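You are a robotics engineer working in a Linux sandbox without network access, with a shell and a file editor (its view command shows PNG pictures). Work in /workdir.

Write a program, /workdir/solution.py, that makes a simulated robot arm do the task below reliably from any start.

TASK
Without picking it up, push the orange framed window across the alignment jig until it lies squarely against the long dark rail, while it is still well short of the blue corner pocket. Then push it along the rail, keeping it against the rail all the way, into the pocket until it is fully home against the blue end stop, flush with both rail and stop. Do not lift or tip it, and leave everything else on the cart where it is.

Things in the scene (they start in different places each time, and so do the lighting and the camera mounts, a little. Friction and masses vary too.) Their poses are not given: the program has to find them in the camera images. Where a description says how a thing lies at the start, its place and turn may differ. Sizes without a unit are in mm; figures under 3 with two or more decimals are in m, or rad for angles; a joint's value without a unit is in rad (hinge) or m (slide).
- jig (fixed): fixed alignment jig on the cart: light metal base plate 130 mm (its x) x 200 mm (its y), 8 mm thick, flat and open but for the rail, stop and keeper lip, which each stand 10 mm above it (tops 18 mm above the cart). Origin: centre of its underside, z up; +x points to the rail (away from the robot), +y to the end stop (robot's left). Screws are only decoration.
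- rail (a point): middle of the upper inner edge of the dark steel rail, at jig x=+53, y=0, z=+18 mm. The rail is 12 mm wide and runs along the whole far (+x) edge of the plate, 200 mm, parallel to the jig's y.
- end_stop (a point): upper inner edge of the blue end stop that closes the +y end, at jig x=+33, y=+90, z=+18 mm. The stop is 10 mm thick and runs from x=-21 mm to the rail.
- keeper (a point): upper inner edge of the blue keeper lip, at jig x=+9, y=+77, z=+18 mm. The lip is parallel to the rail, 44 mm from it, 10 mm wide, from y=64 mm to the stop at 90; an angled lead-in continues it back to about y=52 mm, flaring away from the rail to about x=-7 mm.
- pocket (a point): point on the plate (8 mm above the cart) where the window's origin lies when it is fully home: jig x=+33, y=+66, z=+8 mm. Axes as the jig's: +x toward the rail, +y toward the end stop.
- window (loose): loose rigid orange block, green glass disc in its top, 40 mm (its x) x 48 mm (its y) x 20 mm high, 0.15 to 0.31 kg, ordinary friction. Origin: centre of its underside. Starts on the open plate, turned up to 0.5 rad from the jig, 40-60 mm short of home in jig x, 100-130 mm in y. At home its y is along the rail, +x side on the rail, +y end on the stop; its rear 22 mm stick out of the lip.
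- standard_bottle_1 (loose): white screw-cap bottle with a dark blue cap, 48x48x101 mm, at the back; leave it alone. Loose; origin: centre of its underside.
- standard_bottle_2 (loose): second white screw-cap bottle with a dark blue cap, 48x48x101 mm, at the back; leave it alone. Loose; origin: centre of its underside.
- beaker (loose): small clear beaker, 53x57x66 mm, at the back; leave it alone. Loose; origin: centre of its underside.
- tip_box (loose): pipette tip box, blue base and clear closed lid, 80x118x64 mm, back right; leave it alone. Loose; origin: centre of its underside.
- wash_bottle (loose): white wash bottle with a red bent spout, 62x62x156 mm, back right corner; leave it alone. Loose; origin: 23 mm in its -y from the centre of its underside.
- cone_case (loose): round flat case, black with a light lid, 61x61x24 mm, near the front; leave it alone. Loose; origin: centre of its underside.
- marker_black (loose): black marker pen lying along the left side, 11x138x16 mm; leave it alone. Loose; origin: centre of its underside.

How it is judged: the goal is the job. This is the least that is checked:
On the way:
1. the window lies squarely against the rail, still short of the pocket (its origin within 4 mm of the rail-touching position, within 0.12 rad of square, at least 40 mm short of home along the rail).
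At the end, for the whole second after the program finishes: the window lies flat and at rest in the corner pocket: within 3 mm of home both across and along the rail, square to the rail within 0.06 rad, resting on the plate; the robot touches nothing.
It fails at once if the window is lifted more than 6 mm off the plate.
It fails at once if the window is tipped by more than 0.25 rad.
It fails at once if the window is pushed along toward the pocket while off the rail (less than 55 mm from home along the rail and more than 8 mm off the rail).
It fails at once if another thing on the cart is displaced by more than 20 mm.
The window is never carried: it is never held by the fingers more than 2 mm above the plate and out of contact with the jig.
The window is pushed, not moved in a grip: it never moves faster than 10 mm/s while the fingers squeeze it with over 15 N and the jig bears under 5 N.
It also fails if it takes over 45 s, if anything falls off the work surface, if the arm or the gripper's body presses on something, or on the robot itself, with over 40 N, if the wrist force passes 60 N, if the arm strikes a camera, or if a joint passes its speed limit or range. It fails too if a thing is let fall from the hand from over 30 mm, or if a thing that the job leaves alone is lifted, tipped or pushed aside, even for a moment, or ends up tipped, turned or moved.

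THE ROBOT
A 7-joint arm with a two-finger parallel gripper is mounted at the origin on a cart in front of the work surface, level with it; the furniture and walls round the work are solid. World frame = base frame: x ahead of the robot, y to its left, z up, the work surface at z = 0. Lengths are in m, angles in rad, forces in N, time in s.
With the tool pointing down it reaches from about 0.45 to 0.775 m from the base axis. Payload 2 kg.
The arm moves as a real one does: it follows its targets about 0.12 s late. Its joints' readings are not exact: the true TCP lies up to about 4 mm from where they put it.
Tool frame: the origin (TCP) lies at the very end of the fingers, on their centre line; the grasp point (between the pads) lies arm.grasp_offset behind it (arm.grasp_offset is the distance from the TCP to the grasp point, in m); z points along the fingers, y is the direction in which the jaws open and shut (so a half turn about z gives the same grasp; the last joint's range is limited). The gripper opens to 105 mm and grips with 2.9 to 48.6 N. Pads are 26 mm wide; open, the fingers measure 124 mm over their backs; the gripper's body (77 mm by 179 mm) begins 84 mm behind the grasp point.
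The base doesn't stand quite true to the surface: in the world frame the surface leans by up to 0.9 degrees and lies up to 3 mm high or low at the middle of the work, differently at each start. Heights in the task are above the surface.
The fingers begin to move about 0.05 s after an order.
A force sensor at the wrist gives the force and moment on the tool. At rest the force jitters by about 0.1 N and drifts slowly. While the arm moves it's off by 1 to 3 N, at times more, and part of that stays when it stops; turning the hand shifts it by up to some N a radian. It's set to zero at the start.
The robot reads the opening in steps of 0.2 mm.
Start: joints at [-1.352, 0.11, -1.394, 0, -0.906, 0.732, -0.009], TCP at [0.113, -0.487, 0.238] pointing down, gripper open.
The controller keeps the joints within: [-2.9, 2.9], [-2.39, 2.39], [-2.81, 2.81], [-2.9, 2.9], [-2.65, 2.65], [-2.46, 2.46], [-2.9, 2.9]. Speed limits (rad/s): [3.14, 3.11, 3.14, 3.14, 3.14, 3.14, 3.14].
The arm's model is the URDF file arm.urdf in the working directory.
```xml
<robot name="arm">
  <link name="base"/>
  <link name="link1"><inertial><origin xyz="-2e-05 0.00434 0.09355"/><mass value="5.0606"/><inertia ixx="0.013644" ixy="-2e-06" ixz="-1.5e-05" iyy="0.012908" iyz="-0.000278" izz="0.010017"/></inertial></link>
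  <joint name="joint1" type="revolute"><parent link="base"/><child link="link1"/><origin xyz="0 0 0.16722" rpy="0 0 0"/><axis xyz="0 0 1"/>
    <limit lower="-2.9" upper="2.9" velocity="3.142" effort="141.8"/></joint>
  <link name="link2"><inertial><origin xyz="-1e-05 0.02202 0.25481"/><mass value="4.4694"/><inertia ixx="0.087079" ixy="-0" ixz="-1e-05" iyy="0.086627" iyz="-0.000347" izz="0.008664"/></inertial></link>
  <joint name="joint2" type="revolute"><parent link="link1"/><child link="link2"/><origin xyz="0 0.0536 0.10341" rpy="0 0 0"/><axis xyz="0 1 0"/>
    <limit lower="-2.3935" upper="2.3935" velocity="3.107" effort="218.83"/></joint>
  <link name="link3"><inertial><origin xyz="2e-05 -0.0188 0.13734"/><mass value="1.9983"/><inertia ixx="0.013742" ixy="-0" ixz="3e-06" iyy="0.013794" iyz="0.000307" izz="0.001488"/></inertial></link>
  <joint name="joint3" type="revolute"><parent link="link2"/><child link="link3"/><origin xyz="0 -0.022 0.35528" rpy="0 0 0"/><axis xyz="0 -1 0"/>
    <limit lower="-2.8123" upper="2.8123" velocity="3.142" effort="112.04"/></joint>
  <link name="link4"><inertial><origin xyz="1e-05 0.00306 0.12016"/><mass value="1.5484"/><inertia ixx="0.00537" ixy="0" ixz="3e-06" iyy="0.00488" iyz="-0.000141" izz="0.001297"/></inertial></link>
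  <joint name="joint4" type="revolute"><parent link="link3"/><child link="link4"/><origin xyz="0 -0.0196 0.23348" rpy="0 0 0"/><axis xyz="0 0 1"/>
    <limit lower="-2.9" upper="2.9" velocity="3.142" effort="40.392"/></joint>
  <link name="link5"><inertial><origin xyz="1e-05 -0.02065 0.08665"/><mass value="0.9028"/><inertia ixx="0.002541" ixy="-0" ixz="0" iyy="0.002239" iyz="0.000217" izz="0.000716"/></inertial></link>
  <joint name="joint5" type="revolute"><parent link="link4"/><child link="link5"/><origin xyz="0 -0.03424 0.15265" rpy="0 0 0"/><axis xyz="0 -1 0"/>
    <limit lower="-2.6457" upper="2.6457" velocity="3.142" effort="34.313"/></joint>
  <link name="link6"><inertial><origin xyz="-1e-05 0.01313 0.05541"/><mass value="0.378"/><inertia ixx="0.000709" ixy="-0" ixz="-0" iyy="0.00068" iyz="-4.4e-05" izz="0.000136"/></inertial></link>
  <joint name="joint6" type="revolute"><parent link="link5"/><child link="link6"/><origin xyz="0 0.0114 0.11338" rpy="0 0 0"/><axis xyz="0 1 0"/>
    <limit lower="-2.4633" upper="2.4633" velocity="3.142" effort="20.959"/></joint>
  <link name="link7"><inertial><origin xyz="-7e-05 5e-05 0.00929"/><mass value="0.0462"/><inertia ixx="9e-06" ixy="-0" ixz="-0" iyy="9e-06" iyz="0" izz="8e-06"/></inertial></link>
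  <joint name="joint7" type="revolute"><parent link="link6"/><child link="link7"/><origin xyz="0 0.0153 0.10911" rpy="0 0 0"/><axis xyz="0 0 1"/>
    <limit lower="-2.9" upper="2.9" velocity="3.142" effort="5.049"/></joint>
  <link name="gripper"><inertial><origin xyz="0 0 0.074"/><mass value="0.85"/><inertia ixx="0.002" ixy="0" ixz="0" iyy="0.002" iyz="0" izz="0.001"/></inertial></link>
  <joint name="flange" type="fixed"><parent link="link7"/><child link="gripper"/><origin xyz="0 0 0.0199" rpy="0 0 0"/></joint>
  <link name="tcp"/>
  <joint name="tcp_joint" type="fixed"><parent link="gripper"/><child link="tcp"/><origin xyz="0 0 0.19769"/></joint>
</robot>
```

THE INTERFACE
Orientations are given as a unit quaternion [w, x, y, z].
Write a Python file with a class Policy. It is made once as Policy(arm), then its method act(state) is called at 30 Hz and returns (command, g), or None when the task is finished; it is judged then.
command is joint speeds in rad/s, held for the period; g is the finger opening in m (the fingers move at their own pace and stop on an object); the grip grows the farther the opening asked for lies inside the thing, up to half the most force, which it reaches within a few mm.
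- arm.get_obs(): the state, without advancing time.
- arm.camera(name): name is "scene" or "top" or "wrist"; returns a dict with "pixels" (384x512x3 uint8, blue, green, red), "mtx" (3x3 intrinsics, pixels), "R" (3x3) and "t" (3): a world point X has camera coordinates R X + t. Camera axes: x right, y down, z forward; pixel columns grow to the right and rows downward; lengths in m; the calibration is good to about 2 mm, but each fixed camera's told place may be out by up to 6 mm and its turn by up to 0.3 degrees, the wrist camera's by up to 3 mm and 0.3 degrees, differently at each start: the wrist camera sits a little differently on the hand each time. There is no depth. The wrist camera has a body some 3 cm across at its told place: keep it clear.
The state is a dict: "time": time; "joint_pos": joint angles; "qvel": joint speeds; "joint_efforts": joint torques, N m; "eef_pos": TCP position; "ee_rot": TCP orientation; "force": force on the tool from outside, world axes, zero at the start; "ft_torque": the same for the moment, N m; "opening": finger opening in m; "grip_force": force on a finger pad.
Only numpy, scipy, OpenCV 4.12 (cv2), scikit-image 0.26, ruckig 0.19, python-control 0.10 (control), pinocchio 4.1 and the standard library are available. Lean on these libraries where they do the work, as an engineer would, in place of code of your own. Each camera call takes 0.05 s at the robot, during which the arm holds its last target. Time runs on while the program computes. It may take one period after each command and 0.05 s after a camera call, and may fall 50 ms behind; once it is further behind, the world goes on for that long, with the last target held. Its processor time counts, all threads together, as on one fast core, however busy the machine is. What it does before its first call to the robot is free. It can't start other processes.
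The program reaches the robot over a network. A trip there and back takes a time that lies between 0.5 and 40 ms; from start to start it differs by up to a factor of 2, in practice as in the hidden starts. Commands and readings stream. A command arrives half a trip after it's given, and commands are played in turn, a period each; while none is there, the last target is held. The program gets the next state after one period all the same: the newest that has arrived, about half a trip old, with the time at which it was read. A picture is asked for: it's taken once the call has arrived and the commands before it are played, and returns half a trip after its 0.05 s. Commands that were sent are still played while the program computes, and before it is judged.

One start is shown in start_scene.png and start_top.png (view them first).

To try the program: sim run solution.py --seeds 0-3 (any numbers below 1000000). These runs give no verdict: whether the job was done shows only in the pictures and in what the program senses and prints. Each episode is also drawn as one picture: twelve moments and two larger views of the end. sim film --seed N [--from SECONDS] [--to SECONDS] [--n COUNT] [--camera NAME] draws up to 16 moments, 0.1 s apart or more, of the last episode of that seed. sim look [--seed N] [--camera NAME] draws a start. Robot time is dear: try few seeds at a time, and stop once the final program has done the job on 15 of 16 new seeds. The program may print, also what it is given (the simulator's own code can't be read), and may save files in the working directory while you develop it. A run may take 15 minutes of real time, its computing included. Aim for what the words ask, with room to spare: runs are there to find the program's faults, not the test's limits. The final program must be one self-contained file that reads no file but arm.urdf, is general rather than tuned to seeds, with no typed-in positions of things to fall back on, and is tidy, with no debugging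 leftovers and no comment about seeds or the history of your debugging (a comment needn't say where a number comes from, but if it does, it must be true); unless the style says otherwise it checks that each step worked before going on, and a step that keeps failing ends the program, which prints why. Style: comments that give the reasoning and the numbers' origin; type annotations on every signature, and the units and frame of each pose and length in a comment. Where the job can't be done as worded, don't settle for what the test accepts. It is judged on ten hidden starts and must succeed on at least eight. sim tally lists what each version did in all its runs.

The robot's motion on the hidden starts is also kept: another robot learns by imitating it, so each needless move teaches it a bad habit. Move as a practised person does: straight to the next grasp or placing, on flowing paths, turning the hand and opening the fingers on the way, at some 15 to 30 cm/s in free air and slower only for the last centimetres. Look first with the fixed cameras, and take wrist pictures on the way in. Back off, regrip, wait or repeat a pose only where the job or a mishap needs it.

View /workdir/start_scene.png

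View /workdir/start_top.png

```bash
cd /workdir; ls -la; sim --help; sim run --help; sim look --help; sim film --help; nproc; which python python3
```

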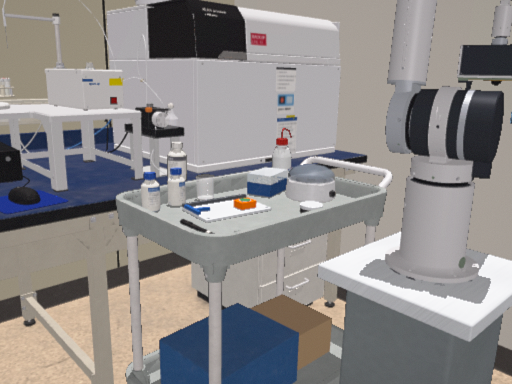

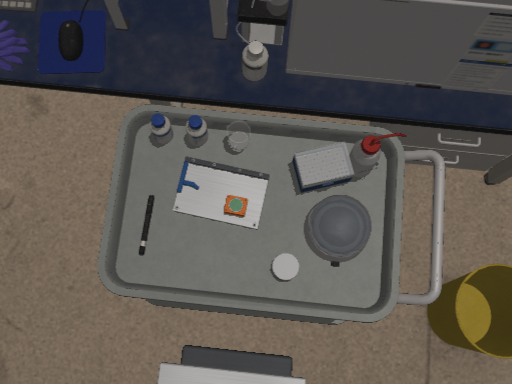

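```text
total 520
drwxr-xr-x  3 agent agent   4096 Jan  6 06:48 .
drwxr-xr-x 23 root  root    4096 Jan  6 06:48 ..
-rw-r--r--  1 agent agent   3462 Jan  1  1970 arm.urdf
drwxr-xr-x  2 agent agent   4096 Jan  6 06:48 pics
-rw-r--r--  1 agent agent 283498 Jan  1  1970 start_scene.png
-rw-r--r--  1 agent agent 227430 Jan  1  1970 start_top.png
usage: sim [-h] {run,look,film,tally} ...

positional arguments:
  {run,look,film,tally}

options:
  -h, --help            show this help message and exit
usage: sim run [-h] [--seeds SEEDS] [--film] program

positional arguments:
  program

options:
  -h, --help     show this help message and exit
  --seeds SEEDS
  --film
usage: sim look [-h] [--seed SEED] [--camera CAMERA]

options:
  -h, --help       show this help message and exit
  --seed SEED
  --camera CAMERA
usage: sim film [-h] [--seed SEED] [--from START] [--to STOP] [--n N]
                [--camera CAMERA]

options:
  -h, --help       show this help message and exit
  --seed SEED
  --from START
  --to STOP
  --n N
  --camera CAMERA
4
/bin/python
/bin/python3
```

```bash
cd /workdir; mkdir -p dev; cat > dev/probe.py <<'E'
import pickle, numpy as np, time, os
class Policy:
    def __init__(s, arm):
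        s.arm=arm
        print([a for a in dir(arm) if not a.startswith('_')], arm.grasp_offset)
    def act(s, st):
        d={'st':st}
        for n in ('top','scene','wrist'):
            d[n]=s.arm.camera(n)
            c=d[n]; print(n, c['mtx'].round(1).tolist(), (-c['R'].T@c['t']).round(4), c['R'].round(3).tolist())
        print(st)
        k=len([f for f in os.listdir('/workdir/dev') if f.startswith('probe_')])
        pickle.dump(d,open(f'/workdir/dev/probe_{k}.pkl','wb'))
        return None
E
sim run dev/probe.py --seeds 0-3; ls dev pics; sim look --seed 0 --camera wrist
```

```text
seed 0: ran (1.46 s)
  peaks (forces smoothed over 0.04 s; joint_speed as a share of its limit): {'wrist_N': 0.02, 'joint_speed': 0.0}
  printed:
    ['Unreachable', 'camera', 'get_obs', 'grasp_offset'] 0.0115
    top [[587.0, 0.0, 245.1], [0.0, 587.0, 192.4], [0.0, 0.0, 1.0]] [2.521e-01 9.000e-04 1.333e+00] [[-0.004, -1.0, -0.007], [-0.977, 0.006, -0.212], [0.212, 0.006, -0.977]]
    scene [[461.9, 0.0, 257.6], [0.0, 461.9, 193.3], [0.0, 0.0, 1.0]] [-0.3819  0.7867  0.3655] [[-0.684, -0.729, -0.032], [-0.169, 0.202, -0.965], [0.709, -0.655, -0.261]]
    wrist [[376.4, 0.0, 257.6], [0.0, 376.4, 189.3], [0.0, 0.0, 1.0]] [ 0.1251 -0.568   0.4156] [[-0.974, -0.227, 0.001], [-0.218, 0.937, 0.273], [-0.063, 0.266, -0.962]]
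    {'time': 0.0, 'joint_pos': array([-1.35189979e+00,  1.10643944e-01, -1.39455452e+00,  7.47363197e-05,
           -9.06110019e-01,  7.31705709e-01, -8.89715710e-03]), 'qvel': array([-1.18232115e-03, -5.53341418e-04, -8.11691558e-04,  5.61640864e-05,
           -2.79444447e-04,  1.52096996e-03,  1.61031313e-04]), 'joint_efforts': array([-7.66126650e-02, -2.99793290e+01,  2.05717288e+01, -5.36091727e-01,
            1.51710508e+00, -3.56476318e-02,  1.70812657e-02]), 'eef_pos': array([ 0.11289465, -0.48679905,  0.23788206]), 'ee_rot': array([-5.29038134e-04,  6.22159955e-01,  7.82889828e-01,  4.76128776e-04]), 'force': array([0., 0., 0.]), 'ft_torque': array([-0.00157727, -0.00102024, -0.00237247]), 'grip_force': 0.0, 'opening': 0.10507799999999999}
seed 1: ran (1.46 s)
  peaks (forces smoothed over 0.04 s; joint_speed as a share of its limit): {'wrist_N': 0.01, 'joint_speed': 0.0}
  printed:
    ['Unreachable', 'camera', 'get_obs', 'grasp_offset'] 0.0115
    top [[587.0, 0.0, 245.1], [0.0, 587.0, 192.4], [0.0, 0.0, 1.0]] [0.268  0.0024 1.3288] [[-0.019, -1.0, 0.004], [-0.984, 0.018, -0.176], [0.176, -0.008, -0.984]]
    scene [[461.9, 0.0, 257.6], [0.0, 461.9, 193.3], [0.0, 0.0, 1.0]] [-0.3613  0.8084  0.3687] [[-0.662, -0.749, 0.004], [-0.203, 0.174, -0.964], [0.721, -0.639, -0.267]]
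    wrist [[376.4, 0.0, 257.6], [0.0, 376.4, 189.3], [0.0, 0.0, 1.0]] [ 0.1251 -0.568   0.4156] [[-0.974, -0.227, 0.001], [-0.218, 0.937, 0.273], [-0.063, 0.266, -0.962]]
    {'time': 0.0, 'joint_pos': array([-1.35190819e+00,  1.10652180e-01, -1.39455681e+00,  6.58831924e-05,
           -9.06106173e-01,  7.31707571e-01, -8.90056591e-03]), 'qvel': array([-0.00122335, -0.00010452,  0.00143714,  0.00100345,  0.00040915,
            0.00088726,  0.00029433]), 'joint_efforts': array([ 2.43095834e-01, -3.02205541e+01,  2.05624457e+01, -4.64045361e-01,
            1.51110173e+00, -1.64550042e-02,  1.65819008e-02]), 'eef_pos': array([ 0.11288693, -0.48680062,  0.23787725]), 'ee_rot': array([-5.35133673e-04,  6.22162138e-01,  7.82888090e-01,  4.75385353e-04]), 'force': array([0., 0., 0.]), 'ft_torque': array([ 0.00234117, -0.0053565 ,  0.00158477]), 'grip_force': 0.0, 'opening': 0.10507799999999999}
seed 2: ran (1.46 s)
  peaks (forces smoothed over 0.04 s; joint_speed as a share of its limit): {'wrist_N': 0.02, 'joint_speed': 0.0}
  printed:
    ['Unreachable', 'camera', 'get_obs', 'grasp_offset'] 0.0115
    top [[587.0, 0.0, 245.1], [0.0, 587.0, 192.4], [0.0, 0.0, 1.0]] [ 0.2342 -0.0203  1.3532] [[-0.024, -1.0, -0.018], [-0.978, 0.028, -0.209], [0.209, 0.013, -0.978]]
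    scene [[461.9, 0.0, 257.6], [0.0, 461.9, 193.3], [0.0, 0.0, 1.0]] [-0.3877  0.7856  0.3698] [[-0.67, -0.743, -0.008], [-0.194, 0.185, -0.963], [0.717, -0.644, -0.268]]
    wrist [[376.4, 0.0, 257.6], [0.0, 376.4, 189.3], [0.0, 0.0, 1.0]] [ 0.1251 -0.568   0.4156] [[-0.974, -0.227, 0.001], [-0.218, 0.937, 0.273], [-0.063, 0.266, -0.962]]
    {'time': 0.0, 'joint_pos': array([-1.35189258e+00,  1.10643619e-01, -1.39455755e+00,  7.61870507e-05,
           -9.06112137e-01,  7.31712839e-01, -8.89958540e-03]), 'qvel': array([ 0.0007542 ,  0.00041227,  0.0005072 , -0.0012183 ,  0.00110714,
            0.00056281,  0.00034871]), 'joint_efforts': array([-1.51931257e-01, -2.99091254e+01,  1.76379741e+01, -5.48081321e-01,
            1.52721704e+00, -3.70437054e-02, -2.94543551e-03]), 'eef_pos': array([ 0.1128978 , -0.48679385,  0.23788066]), 'ee_rot': array([-5.33232998e-04,  6.22156143e-01,  7.82892852e-01,  4.80452660e-04]), 'force': array([0., 0., 0.]), 'ft_torque': array([ 0.00058962,  0.00307607, -0.00167534]), 'grip_force': 0.0, 'opening': 0.10507799999999999}
seed 3: ran (1.46 s)
  peaks (forces smoothed over 0.04 s; joint_speed as a share of its limit): {'wrist_N': 0.01, 'joint_speed': 0.0}
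  printed:
    ['Unreachable', 'camera', 'get_obs', 'grasp_offset'] 0.0115
    top [[587.0, 0.0, 245.1], [0.0, 587.0, 192.4], [0.0, 0.0, 1.0]] [ 0.233  -0.0125  1.343 ] [[-0.012, -1.0, -0.01], [-0.978, 0.014, -0.209], [0.209, 0.007, -0.978]]
    scene [[461.9, 0.0, 257.6], [0.0, 461.9, 193.3], [0.0, 0.0, 1.0]] [-0.3825  0.7995  0.3565] [[-0.66, -0.751, 0.01], [-0.191, 0.154, -0.969], [0.727, -0.642, -0.245]]
    wrist [[376.4, 0.0, 257.6], [0.0, 376.4, 189.3], [0.0, 0.0, 1.0]] [ 0.1251 -0.568   0.4156] [[-0.974, -0.227, 0.001], [-0.218, 0.937, 0.273], [-0.063, 0.266, -0.962]]
    {'time': 0.0, 'joint_pos': array([-1.35188821e+00,  1.10652637e-01, -1.39455794e+00,  8.13967192e-05,
           -9.06103345e-01,  7.31706387e-01, -8.89909036e-03]), 'qvel': array([ 0.000338  ,  0.00070836, -0.00023454, -0.00071761, -0.00039488,
           -0.00080644,  0.0001392 ]), 'joint_efforts': array([-3.27513905e-01, -3.02619447e+01,  2.05446803e+01, -6.03940433e-01,
            1.49619925e+00, -9.98208307e-03,  2.08241228e-02]), 'eef_pos': array([ 0.11290319, -0.48679804,  0.23787659]), 'ee_rot': array([-5.29328087e-04,  6.22154490e-01,  7.82894169e-01,  4.80633821e-04]), 'force': array([0., 0., 0.]), 'ft_torque': array([-0.00155815, -0.00216611, -0.00331236]), 'grip_force': 0.0, 'opening': 0.10507799999999999}
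4 run
dev:
probe.py
probe_0.pkl
probe_1.pkl
probe_2.pkl
probe_3.pkl

pics:
picture: /workdir/pics/look_1.png
```

```bash
cd /workdir; cat > dev/v.py <<'E'
import pickle, numpy as np, cv2
T=[];S=[]
for k in range(4):
    d=pickle.load(open(f'dev/probe_{k}.pkl','rb'))
    T.append(cv2.resize(d['top']['pixels'][110:290,130:330],None,fx=4,fy=4,interpolation=cv2.INTER_CUBIC))
    S.append(cv2.resize(d['scene']['pixels'][150:270,130:330],None,fx=4,fy=4,interpolation=cv2.INTER_CUBIC))
g=lambda T:np.vstack([np.hstack(T[:2]),np.hstack(T[2:])])
cv2.imwrite('dev/t.png',g(T));cv2.imwrite('dev/s.png',g(S))
E
python dev/v.py
```

View /workdir/dev/t.png

View /workdir/dev/s.png

View /workdir/pics/look_1.png

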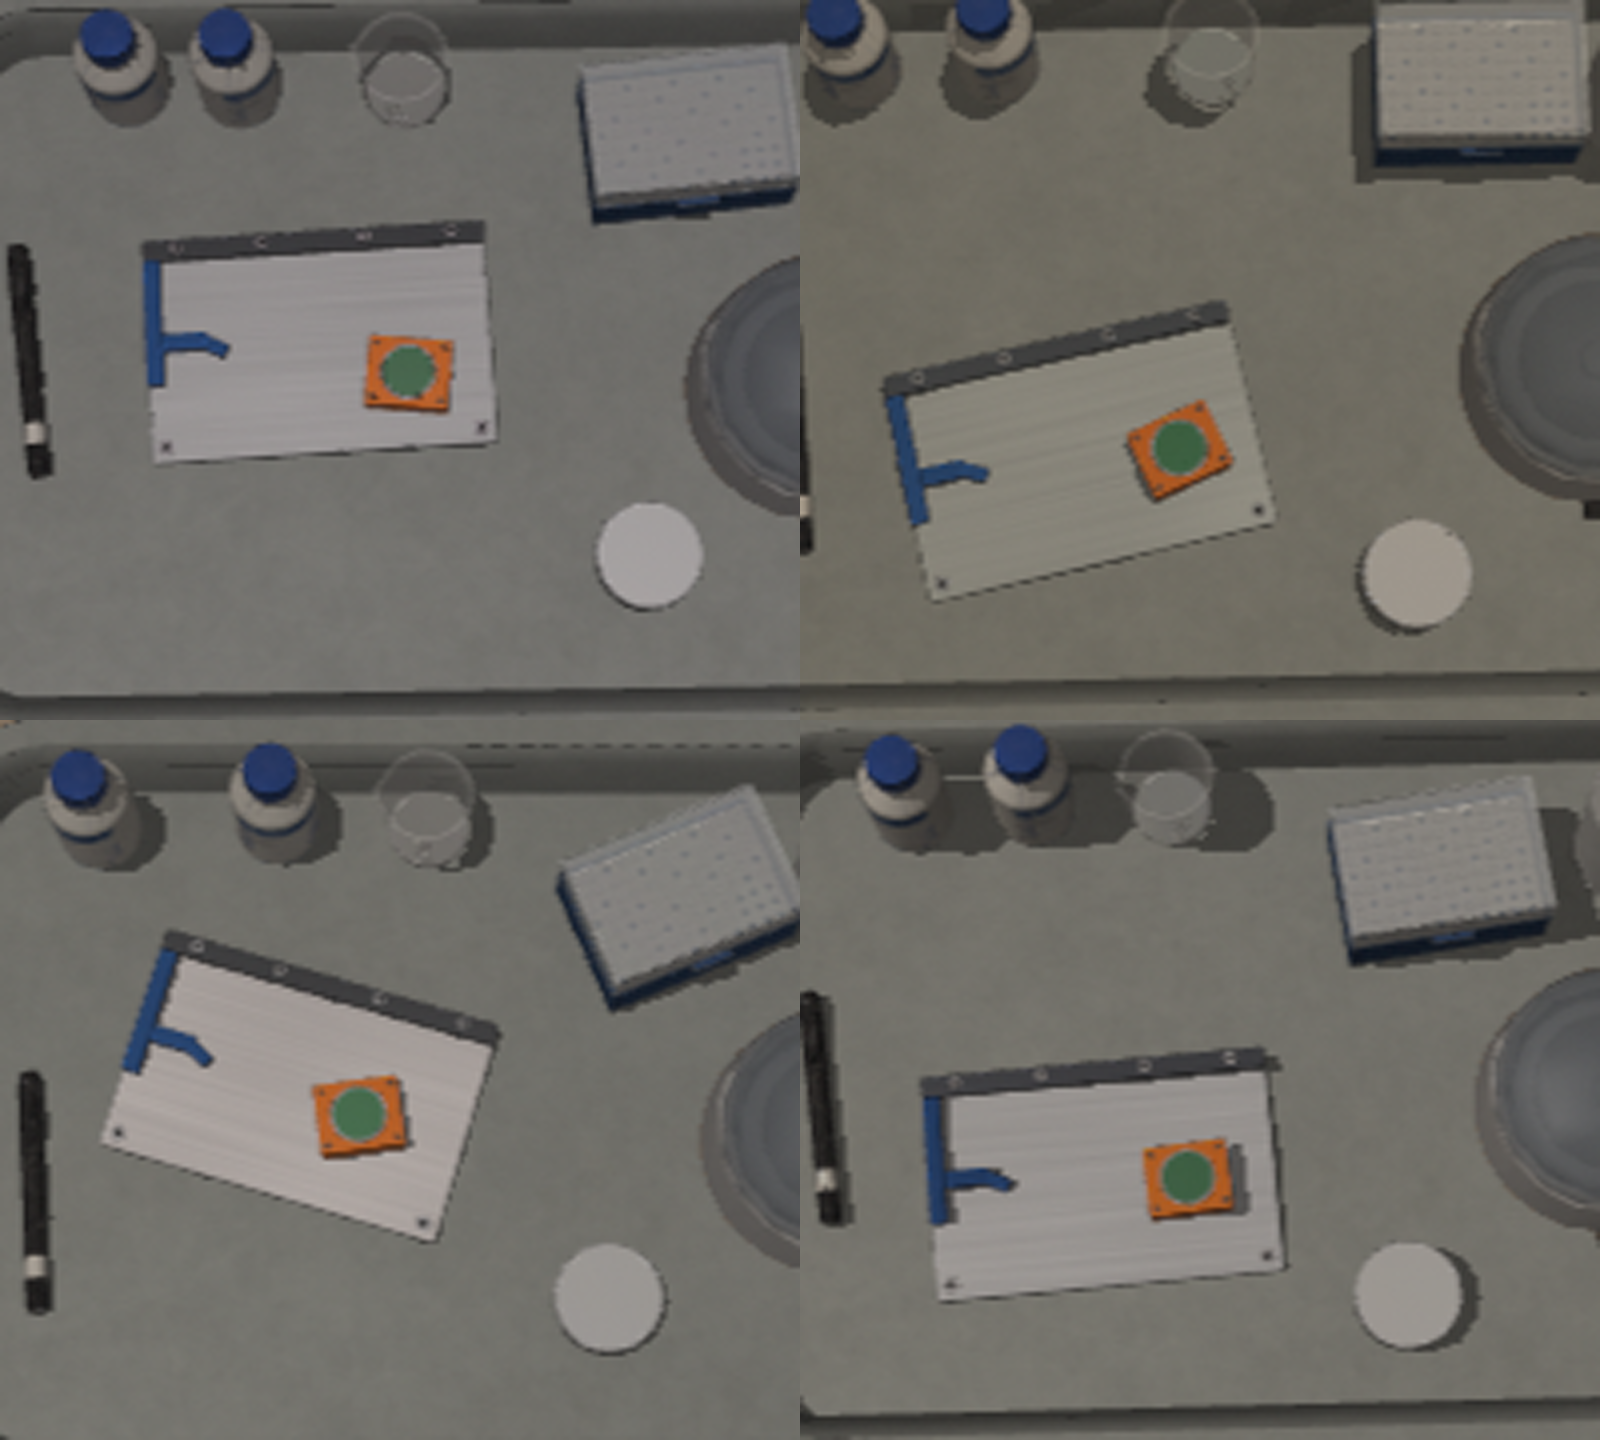

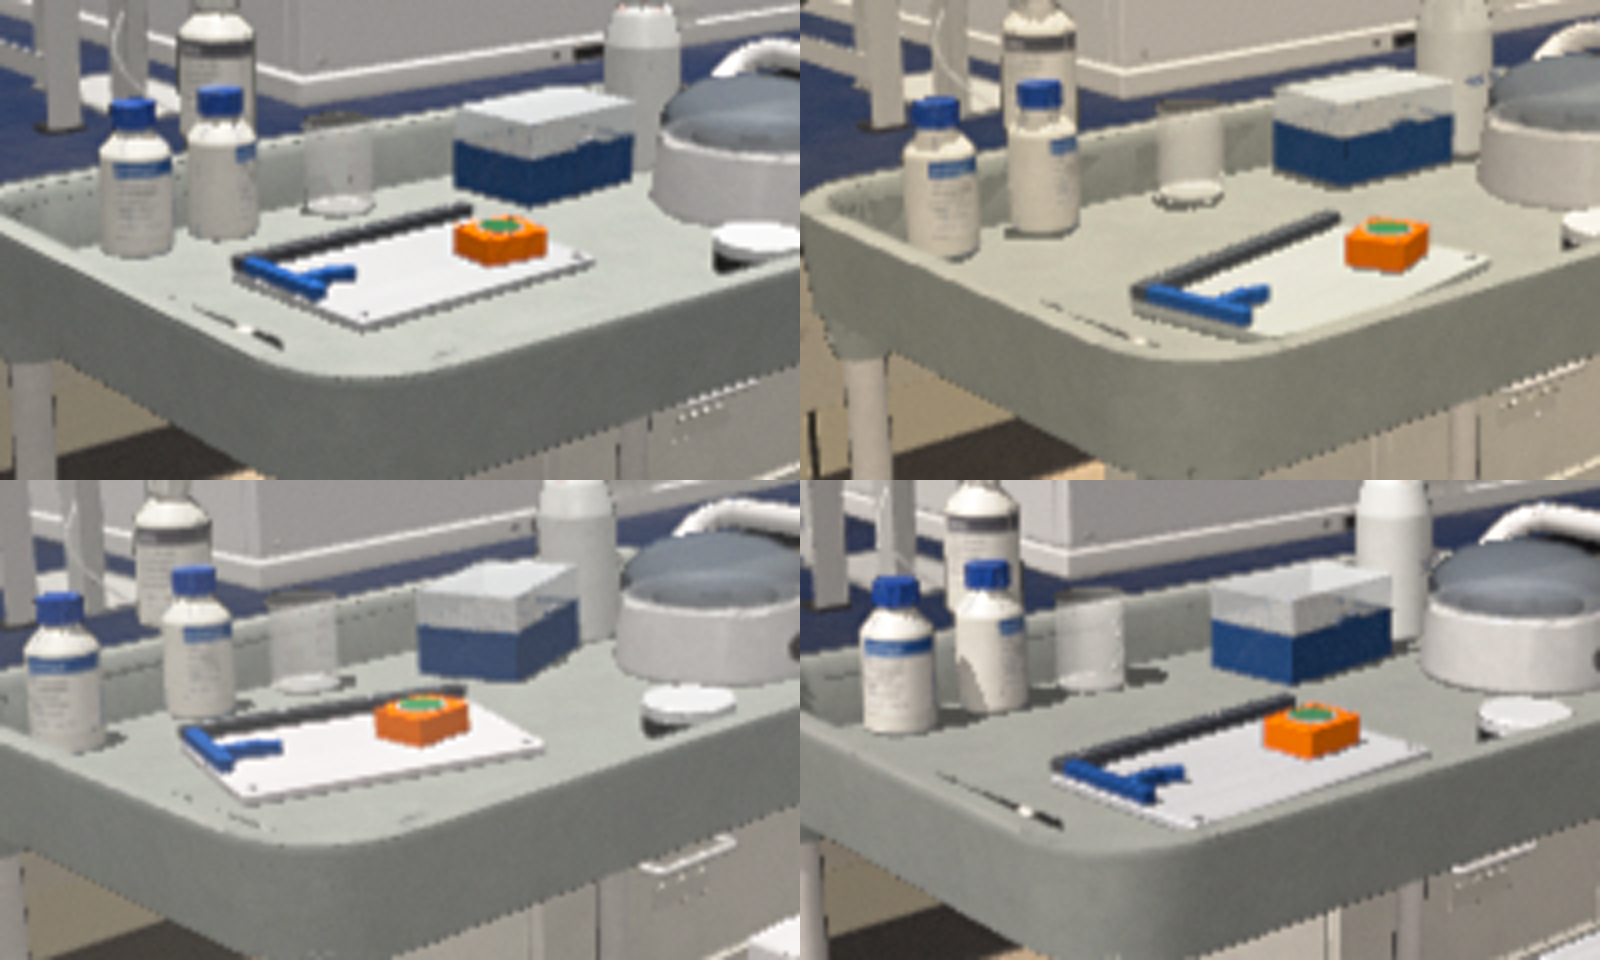

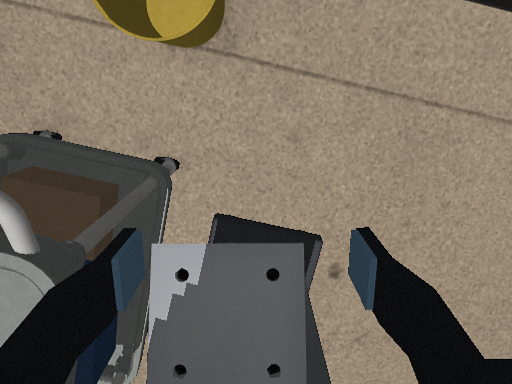

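```bash
cd /workdir; cat > dev/c.py <<'E'
import pickle, numpy as np, cv2
for k in range(4):
    d=pickle.load(open(f'dev/probe_{k}.pkl','rb'))
    im=d['top']['pixels']
    P=[[(380,385),(408,372),(155,300),(320,240),(300,330),(300,560)],[(1160,480),(1180,447),(905,440),(1050,347),(1050,430),(1050,650)],[(330,1140),(360,1113),(157,1000),(330,987),(250,1100),(250,1300)],[(1160,1200),(1187,1177),(935,1130),(1100,1070),(1050,1200),(1100,1350)]][k]
    print([im[110+(y%720)//4,130+(x%800)//4].tolist() for x,y in P])
    c=d['top'];R,t,K=c['R'],c['t'],c['mtx']
    def bp(u,v,z):
        o=-R.T@t; r=R.T@np.linalg.solve(K,[u,v,1]); return (o+r*(z-o[2])/r[2]).round(3)
    x,y=P[1];print(bp(130+(x%800)/4,110+(y%720)/4,.028))
E
python dev/c.py
cat > dev/probe2.py <<'E'
import pickle, numpy as np, os, cv2, pinocchio as pin
class Policy:
    def __init__(s, arm):
        s.arm=arm; s.m=pin.buildModelFromUrdf('arm.urdf'); s.d=s.m.createData(); s.f=s.m.getFrameId('tcp'); s.gen=None; s.log=[]; s.pics=[]
    def ik(s,p,yaw):
        Rt=pin.rpy.rpyToMatrix(0,0,yaw)@np.diag([-1.,1,-1]); q=s.q.copy()
        for i in range(3):
            J=pin.computeFrameJacobian(s.m,s.d,q,s.f,pin.LOCAL_WORLD_ALIGNED); pin.framesForwardKinematics(s.m,s.d,q); T=s.d.oMf[s.f]
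            q+=np.linalg.pinv(J)@np.r_[p-T.translation,pin.log3(Rt@T.rotation.T)]
        v=(q-s.q)*30; s.q=q; return v
    def pic(s,n): 
        c=s.arm.camera(n); s.pics.append((n,c,s.st)); return c
    def run(s):
        s.q=s.st['joint_pos'].copy(); c=s.pic('top')
        im=c['pixels'].astype(int); m=(im[...,2]-im[...,0]>110)&(im[...,2]-im[...,1]>50)&(im[...,1]-im[...,0]>25)
        v,u=np.nonzero(m); R,t,K=c['R'],c['t'],c['mtx'];o=-R.T@t; r=R.T@np.linalg.solve(K,[np.median(u),np.median(v),1]); w=o+r*(.028-o[2])/r[2]
        print(w)
        p0=s.st['eef_pos']; g=w+[-.04,0,0]
        a=np.array([np.hypot(*p0[:2]),np.arctan2(p0[1],p0[0]),p0[2],np.arctan2(-.974,.226)])
        for b,n,op in (([np.hypot(*g[:2]),np.arctan2(g[1],g[0]),.18,0],90,.105),([np.hypot(*g[:2]),np.arctan2(g[1],g[0]),.10,0],30,.022),([np.hypot(*g[:2]),np.arctan2(g[1],g[0]),.04,0],30,.0)):
            b=np.array(b)
            for i in range(1,n+1):
                x=i/n; x=a+(b-a)*(10*x**3-15*x**4+6*x**5)
                yield s.ik(np.array([x[0]*np.cos(x[1]),x[0]*np.sin(x[1]),x[2]]),x[3]),op
                if i==n//2 and n==30: s.pic('wrist')
            a=b
            for i in range(15): yield np.zeros(7),op
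            s.pic('wrist');s.pic('scene');s.pic('top')
    def act(s, st):
        s.st=st
        if s.gen is None: s.gen=s.run()
        r=next(s.gen,None); s.log.append((st,s.q.copy()))
        if r is None: pickle.dump((s.log,s.pics),open('/workdir/dev/p2.pkl','wb'))
        return r
E
sim run dev/probe2.py --seeds 1
cat > dev/v2.py <<'E'
import pickle, numpy as np, cv2
log,pics=pickle.load(open('dev/p2.pkl','rb'))
W=[c['pixels'] for n,c,s in pics if n=='wrist'];S=[c['pixels'] for n,c,s in pics if n=='scene']
cv2.imwrite('dev/w.png',np.vstack([np.hstack(W[:3]),np.hstack(W[3:]+S[-1:])]))
cv2.imwrite('dev/s.png',np.hstack([cv2.resize(s[40:240,180:310],None,fx=4,fy=4,interpolation=cv2.INTER_CUBIC) for s in S]))
for st,q in log[::6]: print(round(st['time'],3),st['eef_pos'].round(4),(q-st['joint_pos']).round(4),st['force'].round(1),st['opening'])
E
python dev/v2.py
```

View /workdir/dev/w.png

View /workdir/dev/s.png

```text
[[56, 91, 162], [78, 102, 72], [111, 66, 38], [60, 58, 58], [146, 145, 150], [113, 116, 117]]
[0.49  0.027 0.028]
[[36, 87, 168], [63, 95, 60], [100, 64, 38], [62, 62, 63], [122, 133, 136], [99, 110, 113]]
[0.435 0.039 0.028]
[[46, 92, 163], [77, 108, 70], [96, 59, 36], [62, 61, 62], [158, 162, 170], [111, 117, 118]]
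[0.498 0.066 0.028]
[[35, 93, 174], [67, 95, 62], [95, 58, 34], [63, 60, 61], [145, 148, 152], [110, 118, 119]]
[0.445 0.041 0.028]
seed 1: ran (8.42 s)
  peaks (forces smoothed over 0.04 s; joint_speed as a share of its limit): {'wrist_N': 0.69, 'joint_speed': 0.29}
  printed:
    [0.4340374  0.04079625 0.028     ]
seed 1 drawn, picture: /workdir/pics/film_5_1.png
1 run
0.0 [ 0.1129 -0.4868  0.2379] [ 0.0001 -0.0014 -0.0015 -0.0001  0.0002 -0.0014 -0.0002] [0. 0. 0.] 0.10507799999999999
0.25 [ 0.1129 -0.4868  0.2384] [ 0.0061 -0.0013 -0.0032 -0.0001  0.     -0.0021  0.0003] [ 0.2  0.1 -0.3] 0.10507799999999999
0.45 [ 0.1175 -0.4863  0.2397] [ 0.0254 -0.0035 -0.0105 -0.     -0.001  -0.004   0.0023] [-0.8 -0.1  0.3] 0.10507799999999999
0.65 [ 0.1363 -0.4784  0.2372] [ 0.0468 -0.0075 -0.0145 -0.     -0.0032 -0.0063  0.0036] [-0.3 -0.  -1.1] 0.10507799999999999
0.85 [ 0.1696 -0.4626  0.2341] [ 0.0715 -0.0119 -0.0206 -0.     -0.0057 -0.0093  0.0053] [-1.  -0.7 -0.6] 0.10507799999999999
1.05 [ 0.2154 -0.4344  0.2298] [ 0.0951 -0.0159 -0.0266 -0.0001 -0.0064 -0.012   0.0069] [-1.5 -0.4  1.6] 0.10507799999999999
1.25 [ 0.2687 -0.3915  0.2242] [ 1.132e-01 -1.890e-02 -3.100e-02 -1.000e-04 -7.000e-03 -1.380e-02
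  8.200e-03] [0.2 0.2 0.1] 0.10507799999999999
1.45 [ 0.3213 -0.3335  0.2176] [ 1.238e-01 -2.060e-02 -3.330e-02 -1.000e-04 -7.400e-03 -1.460e-02
  9.000e-03] [ 2.5  1.5 -0.7] 0.10507799999999999
1.65 [ 0.365  -0.2638  0.2105] [ 1.255e-01 -2.080e-02 -3.330e-02 -1.000e-04 -7.400e-03 -1.440e-02
  9.100e-03] [-0.6  2.8 -0.6] 0.10507799999999999
1.85 [ 0.3946 -0.1891  0.2034] [ 1.184e-01 -1.940e-02 -3.100e-02 -1.000e-04 -7.200e-03 -1.320e-02
  8.700e-03] [1.5 1.5 3.5] 0.10507799999999999
2.05 [ 0.409  -0.1177  0.1968] [ 1.031e-01 -1.660e-02 -2.690e-02 -1.000e-04 -6.600e-03 -1.130e-02
  7.600e-03] [0.2 1.4 0.4] 0.10507799999999999
2.25 [ 0.4114 -0.0565  0.191 ] [ 0.0813 -0.0128 -0.0213 -0.0001 -0.0059 -0.0089  0.0062] [ 2.4  1.8 -0.9] 0.10507799999999999
2.45 [ 0.4071 -0.0101  0.1865] [ 0.0559 -0.0084 -0.015  -0.0001 -0.005  -0.0063  0.0045] [0.2 0.2 0.4] 0.10507799999999999
2.65 [0.4012 0.0205 0.1835] [ 0.0304 -0.0039 -0.0088 -0.0001 -0.0041 -0.0037  0.0027] [0.7 1.7 0.8] 0.10507799999999999
2.85 [0.3964 0.0359 0.1814] [ 0.0106 -0.0008 -0.0035 -0.0001 -0.0018 -0.0014  0.001 ] [0.6 1.3 0. ] 0.10507799999999999
3.05 [0.3947 0.0405 0.1807] [ 0.0011  0.0006 -0.0008 -0.0001 -0.0007 -0.0002  0.0002] [ 0.3  1.  -0.1] 0.10507799999999999
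3.25 [0.3945 0.0407 0.1805] [ 0.0005  0.0007 -0.0006 -0.0001 -0.0004 -0.      0.    ] [ 0.5  1.2 -0. ] 0.10507799999999999
3.45 [0.3945 0.0407 0.1805] [ 0.0005  0.0007 -0.0005 -0.0001 -0.0003  0.      0.    ] [0.3 1.3 0.1] 0.10507799999999999
3.808 [0.3944 0.0408 0.1805] [ 0.0002  0.0015 -0.0033 -0.0001  0.0011 -0.0024  0.    ] [0.4 1.1 0. ] 0.10134299999999999
4.008 [0.3933 0.0409 0.1767] [-0.0005  0.011  -0.0225 -0.0001  0.0147 -0.0178  0.    ] [-0.2  1.6 -0.2] 0.06897299999999999
4.208 [0.3943 0.041  0.1572] [-0.0005  0.0213 -0.0342 -0.0001  0.0211 -0.0296  0.    ] [0.9 0.7 0.4] 0.034362
4.458 [0.3948 0.0411 0.127 ] [-0.0005  0.0177 -0.0259 -0.0001  0.017  -0.0237  0.    ] [0.5 1.3 0.4] 0.022160999999999997
4.658 [0.3935 0.041  0.1052] [-0.0005  0.0057 -0.0071 -0.0001  0.006  -0.008   0.    ] [ 1.   0.7 -0.5] 0.021911999999999997
4.858 [0.3943 0.041  0.1005] [-0.0005  0.0007 -0.0006 -0.0001  0.0001 -0.0003  0.    ] [0.5 1.4 0.3] 0.021911999999999997
5.058 [0.3945 0.0411 0.1005] [-0.0005  0.0007 -0.0006 -0.0001 -0.0002  0.0001  0.    ] [0.4 1.2 0.3] 0.021911999999999997
5.258 [0.3945 0.0411 0.1005] [-0.0005  0.0007 -0.0006 -0.0001 -0.0002  0.      0.    ] [0.3 1.2 0.2] 0.021911999999999997
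5.617 [0.3949 0.0411 0.1003] [-0.0005  0.0065 -0.0075 -0.0001  0.0048 -0.0065  0.    ] [0.1 1.5 0.4] 0.004233
5.817 [0.3951 0.0411 0.0912] [-0.0005  0.0174 -0.0182 -0.0001  0.014  -0.0181  0.    ] [-0.2  1.2 -0.2] 0.000498
6.067 [0.3937 0.041  0.0686] [-0.0005  0.0181 -0.0157 -0.0001  0.0158 -0.0189  0.    ] [0.5 0.6 1.2] 0.000498
6.267 [0.3943 0.041  0.0507] [-0.0005  0.0129 -0.0096 -0.0001  0.0101 -0.0118  0.    ] [0.3 1.3 0.5] 0.000498
6.467 [0.394  0.041  0.0409] [-0.0005  0.0014 -0.0011 -0.0001  0.0011 -0.0015  0.    ] [ 0.3  1.2 -0.4] 0.000498
6.667 [0.3946 0.0411 0.0405] [-0.0005  0.0006 -0.0005 -0.0001 -0.0002  0.      0.    ] [0.4 1.2 0.2] 0.000498
6.867 [0.3946 0.0411 0.0405] [-0.0005  0.0006 -0.0005 -0.0001 -0.0002  0.      0.    ] [0.5 1.2 0. ] 0.000498
```

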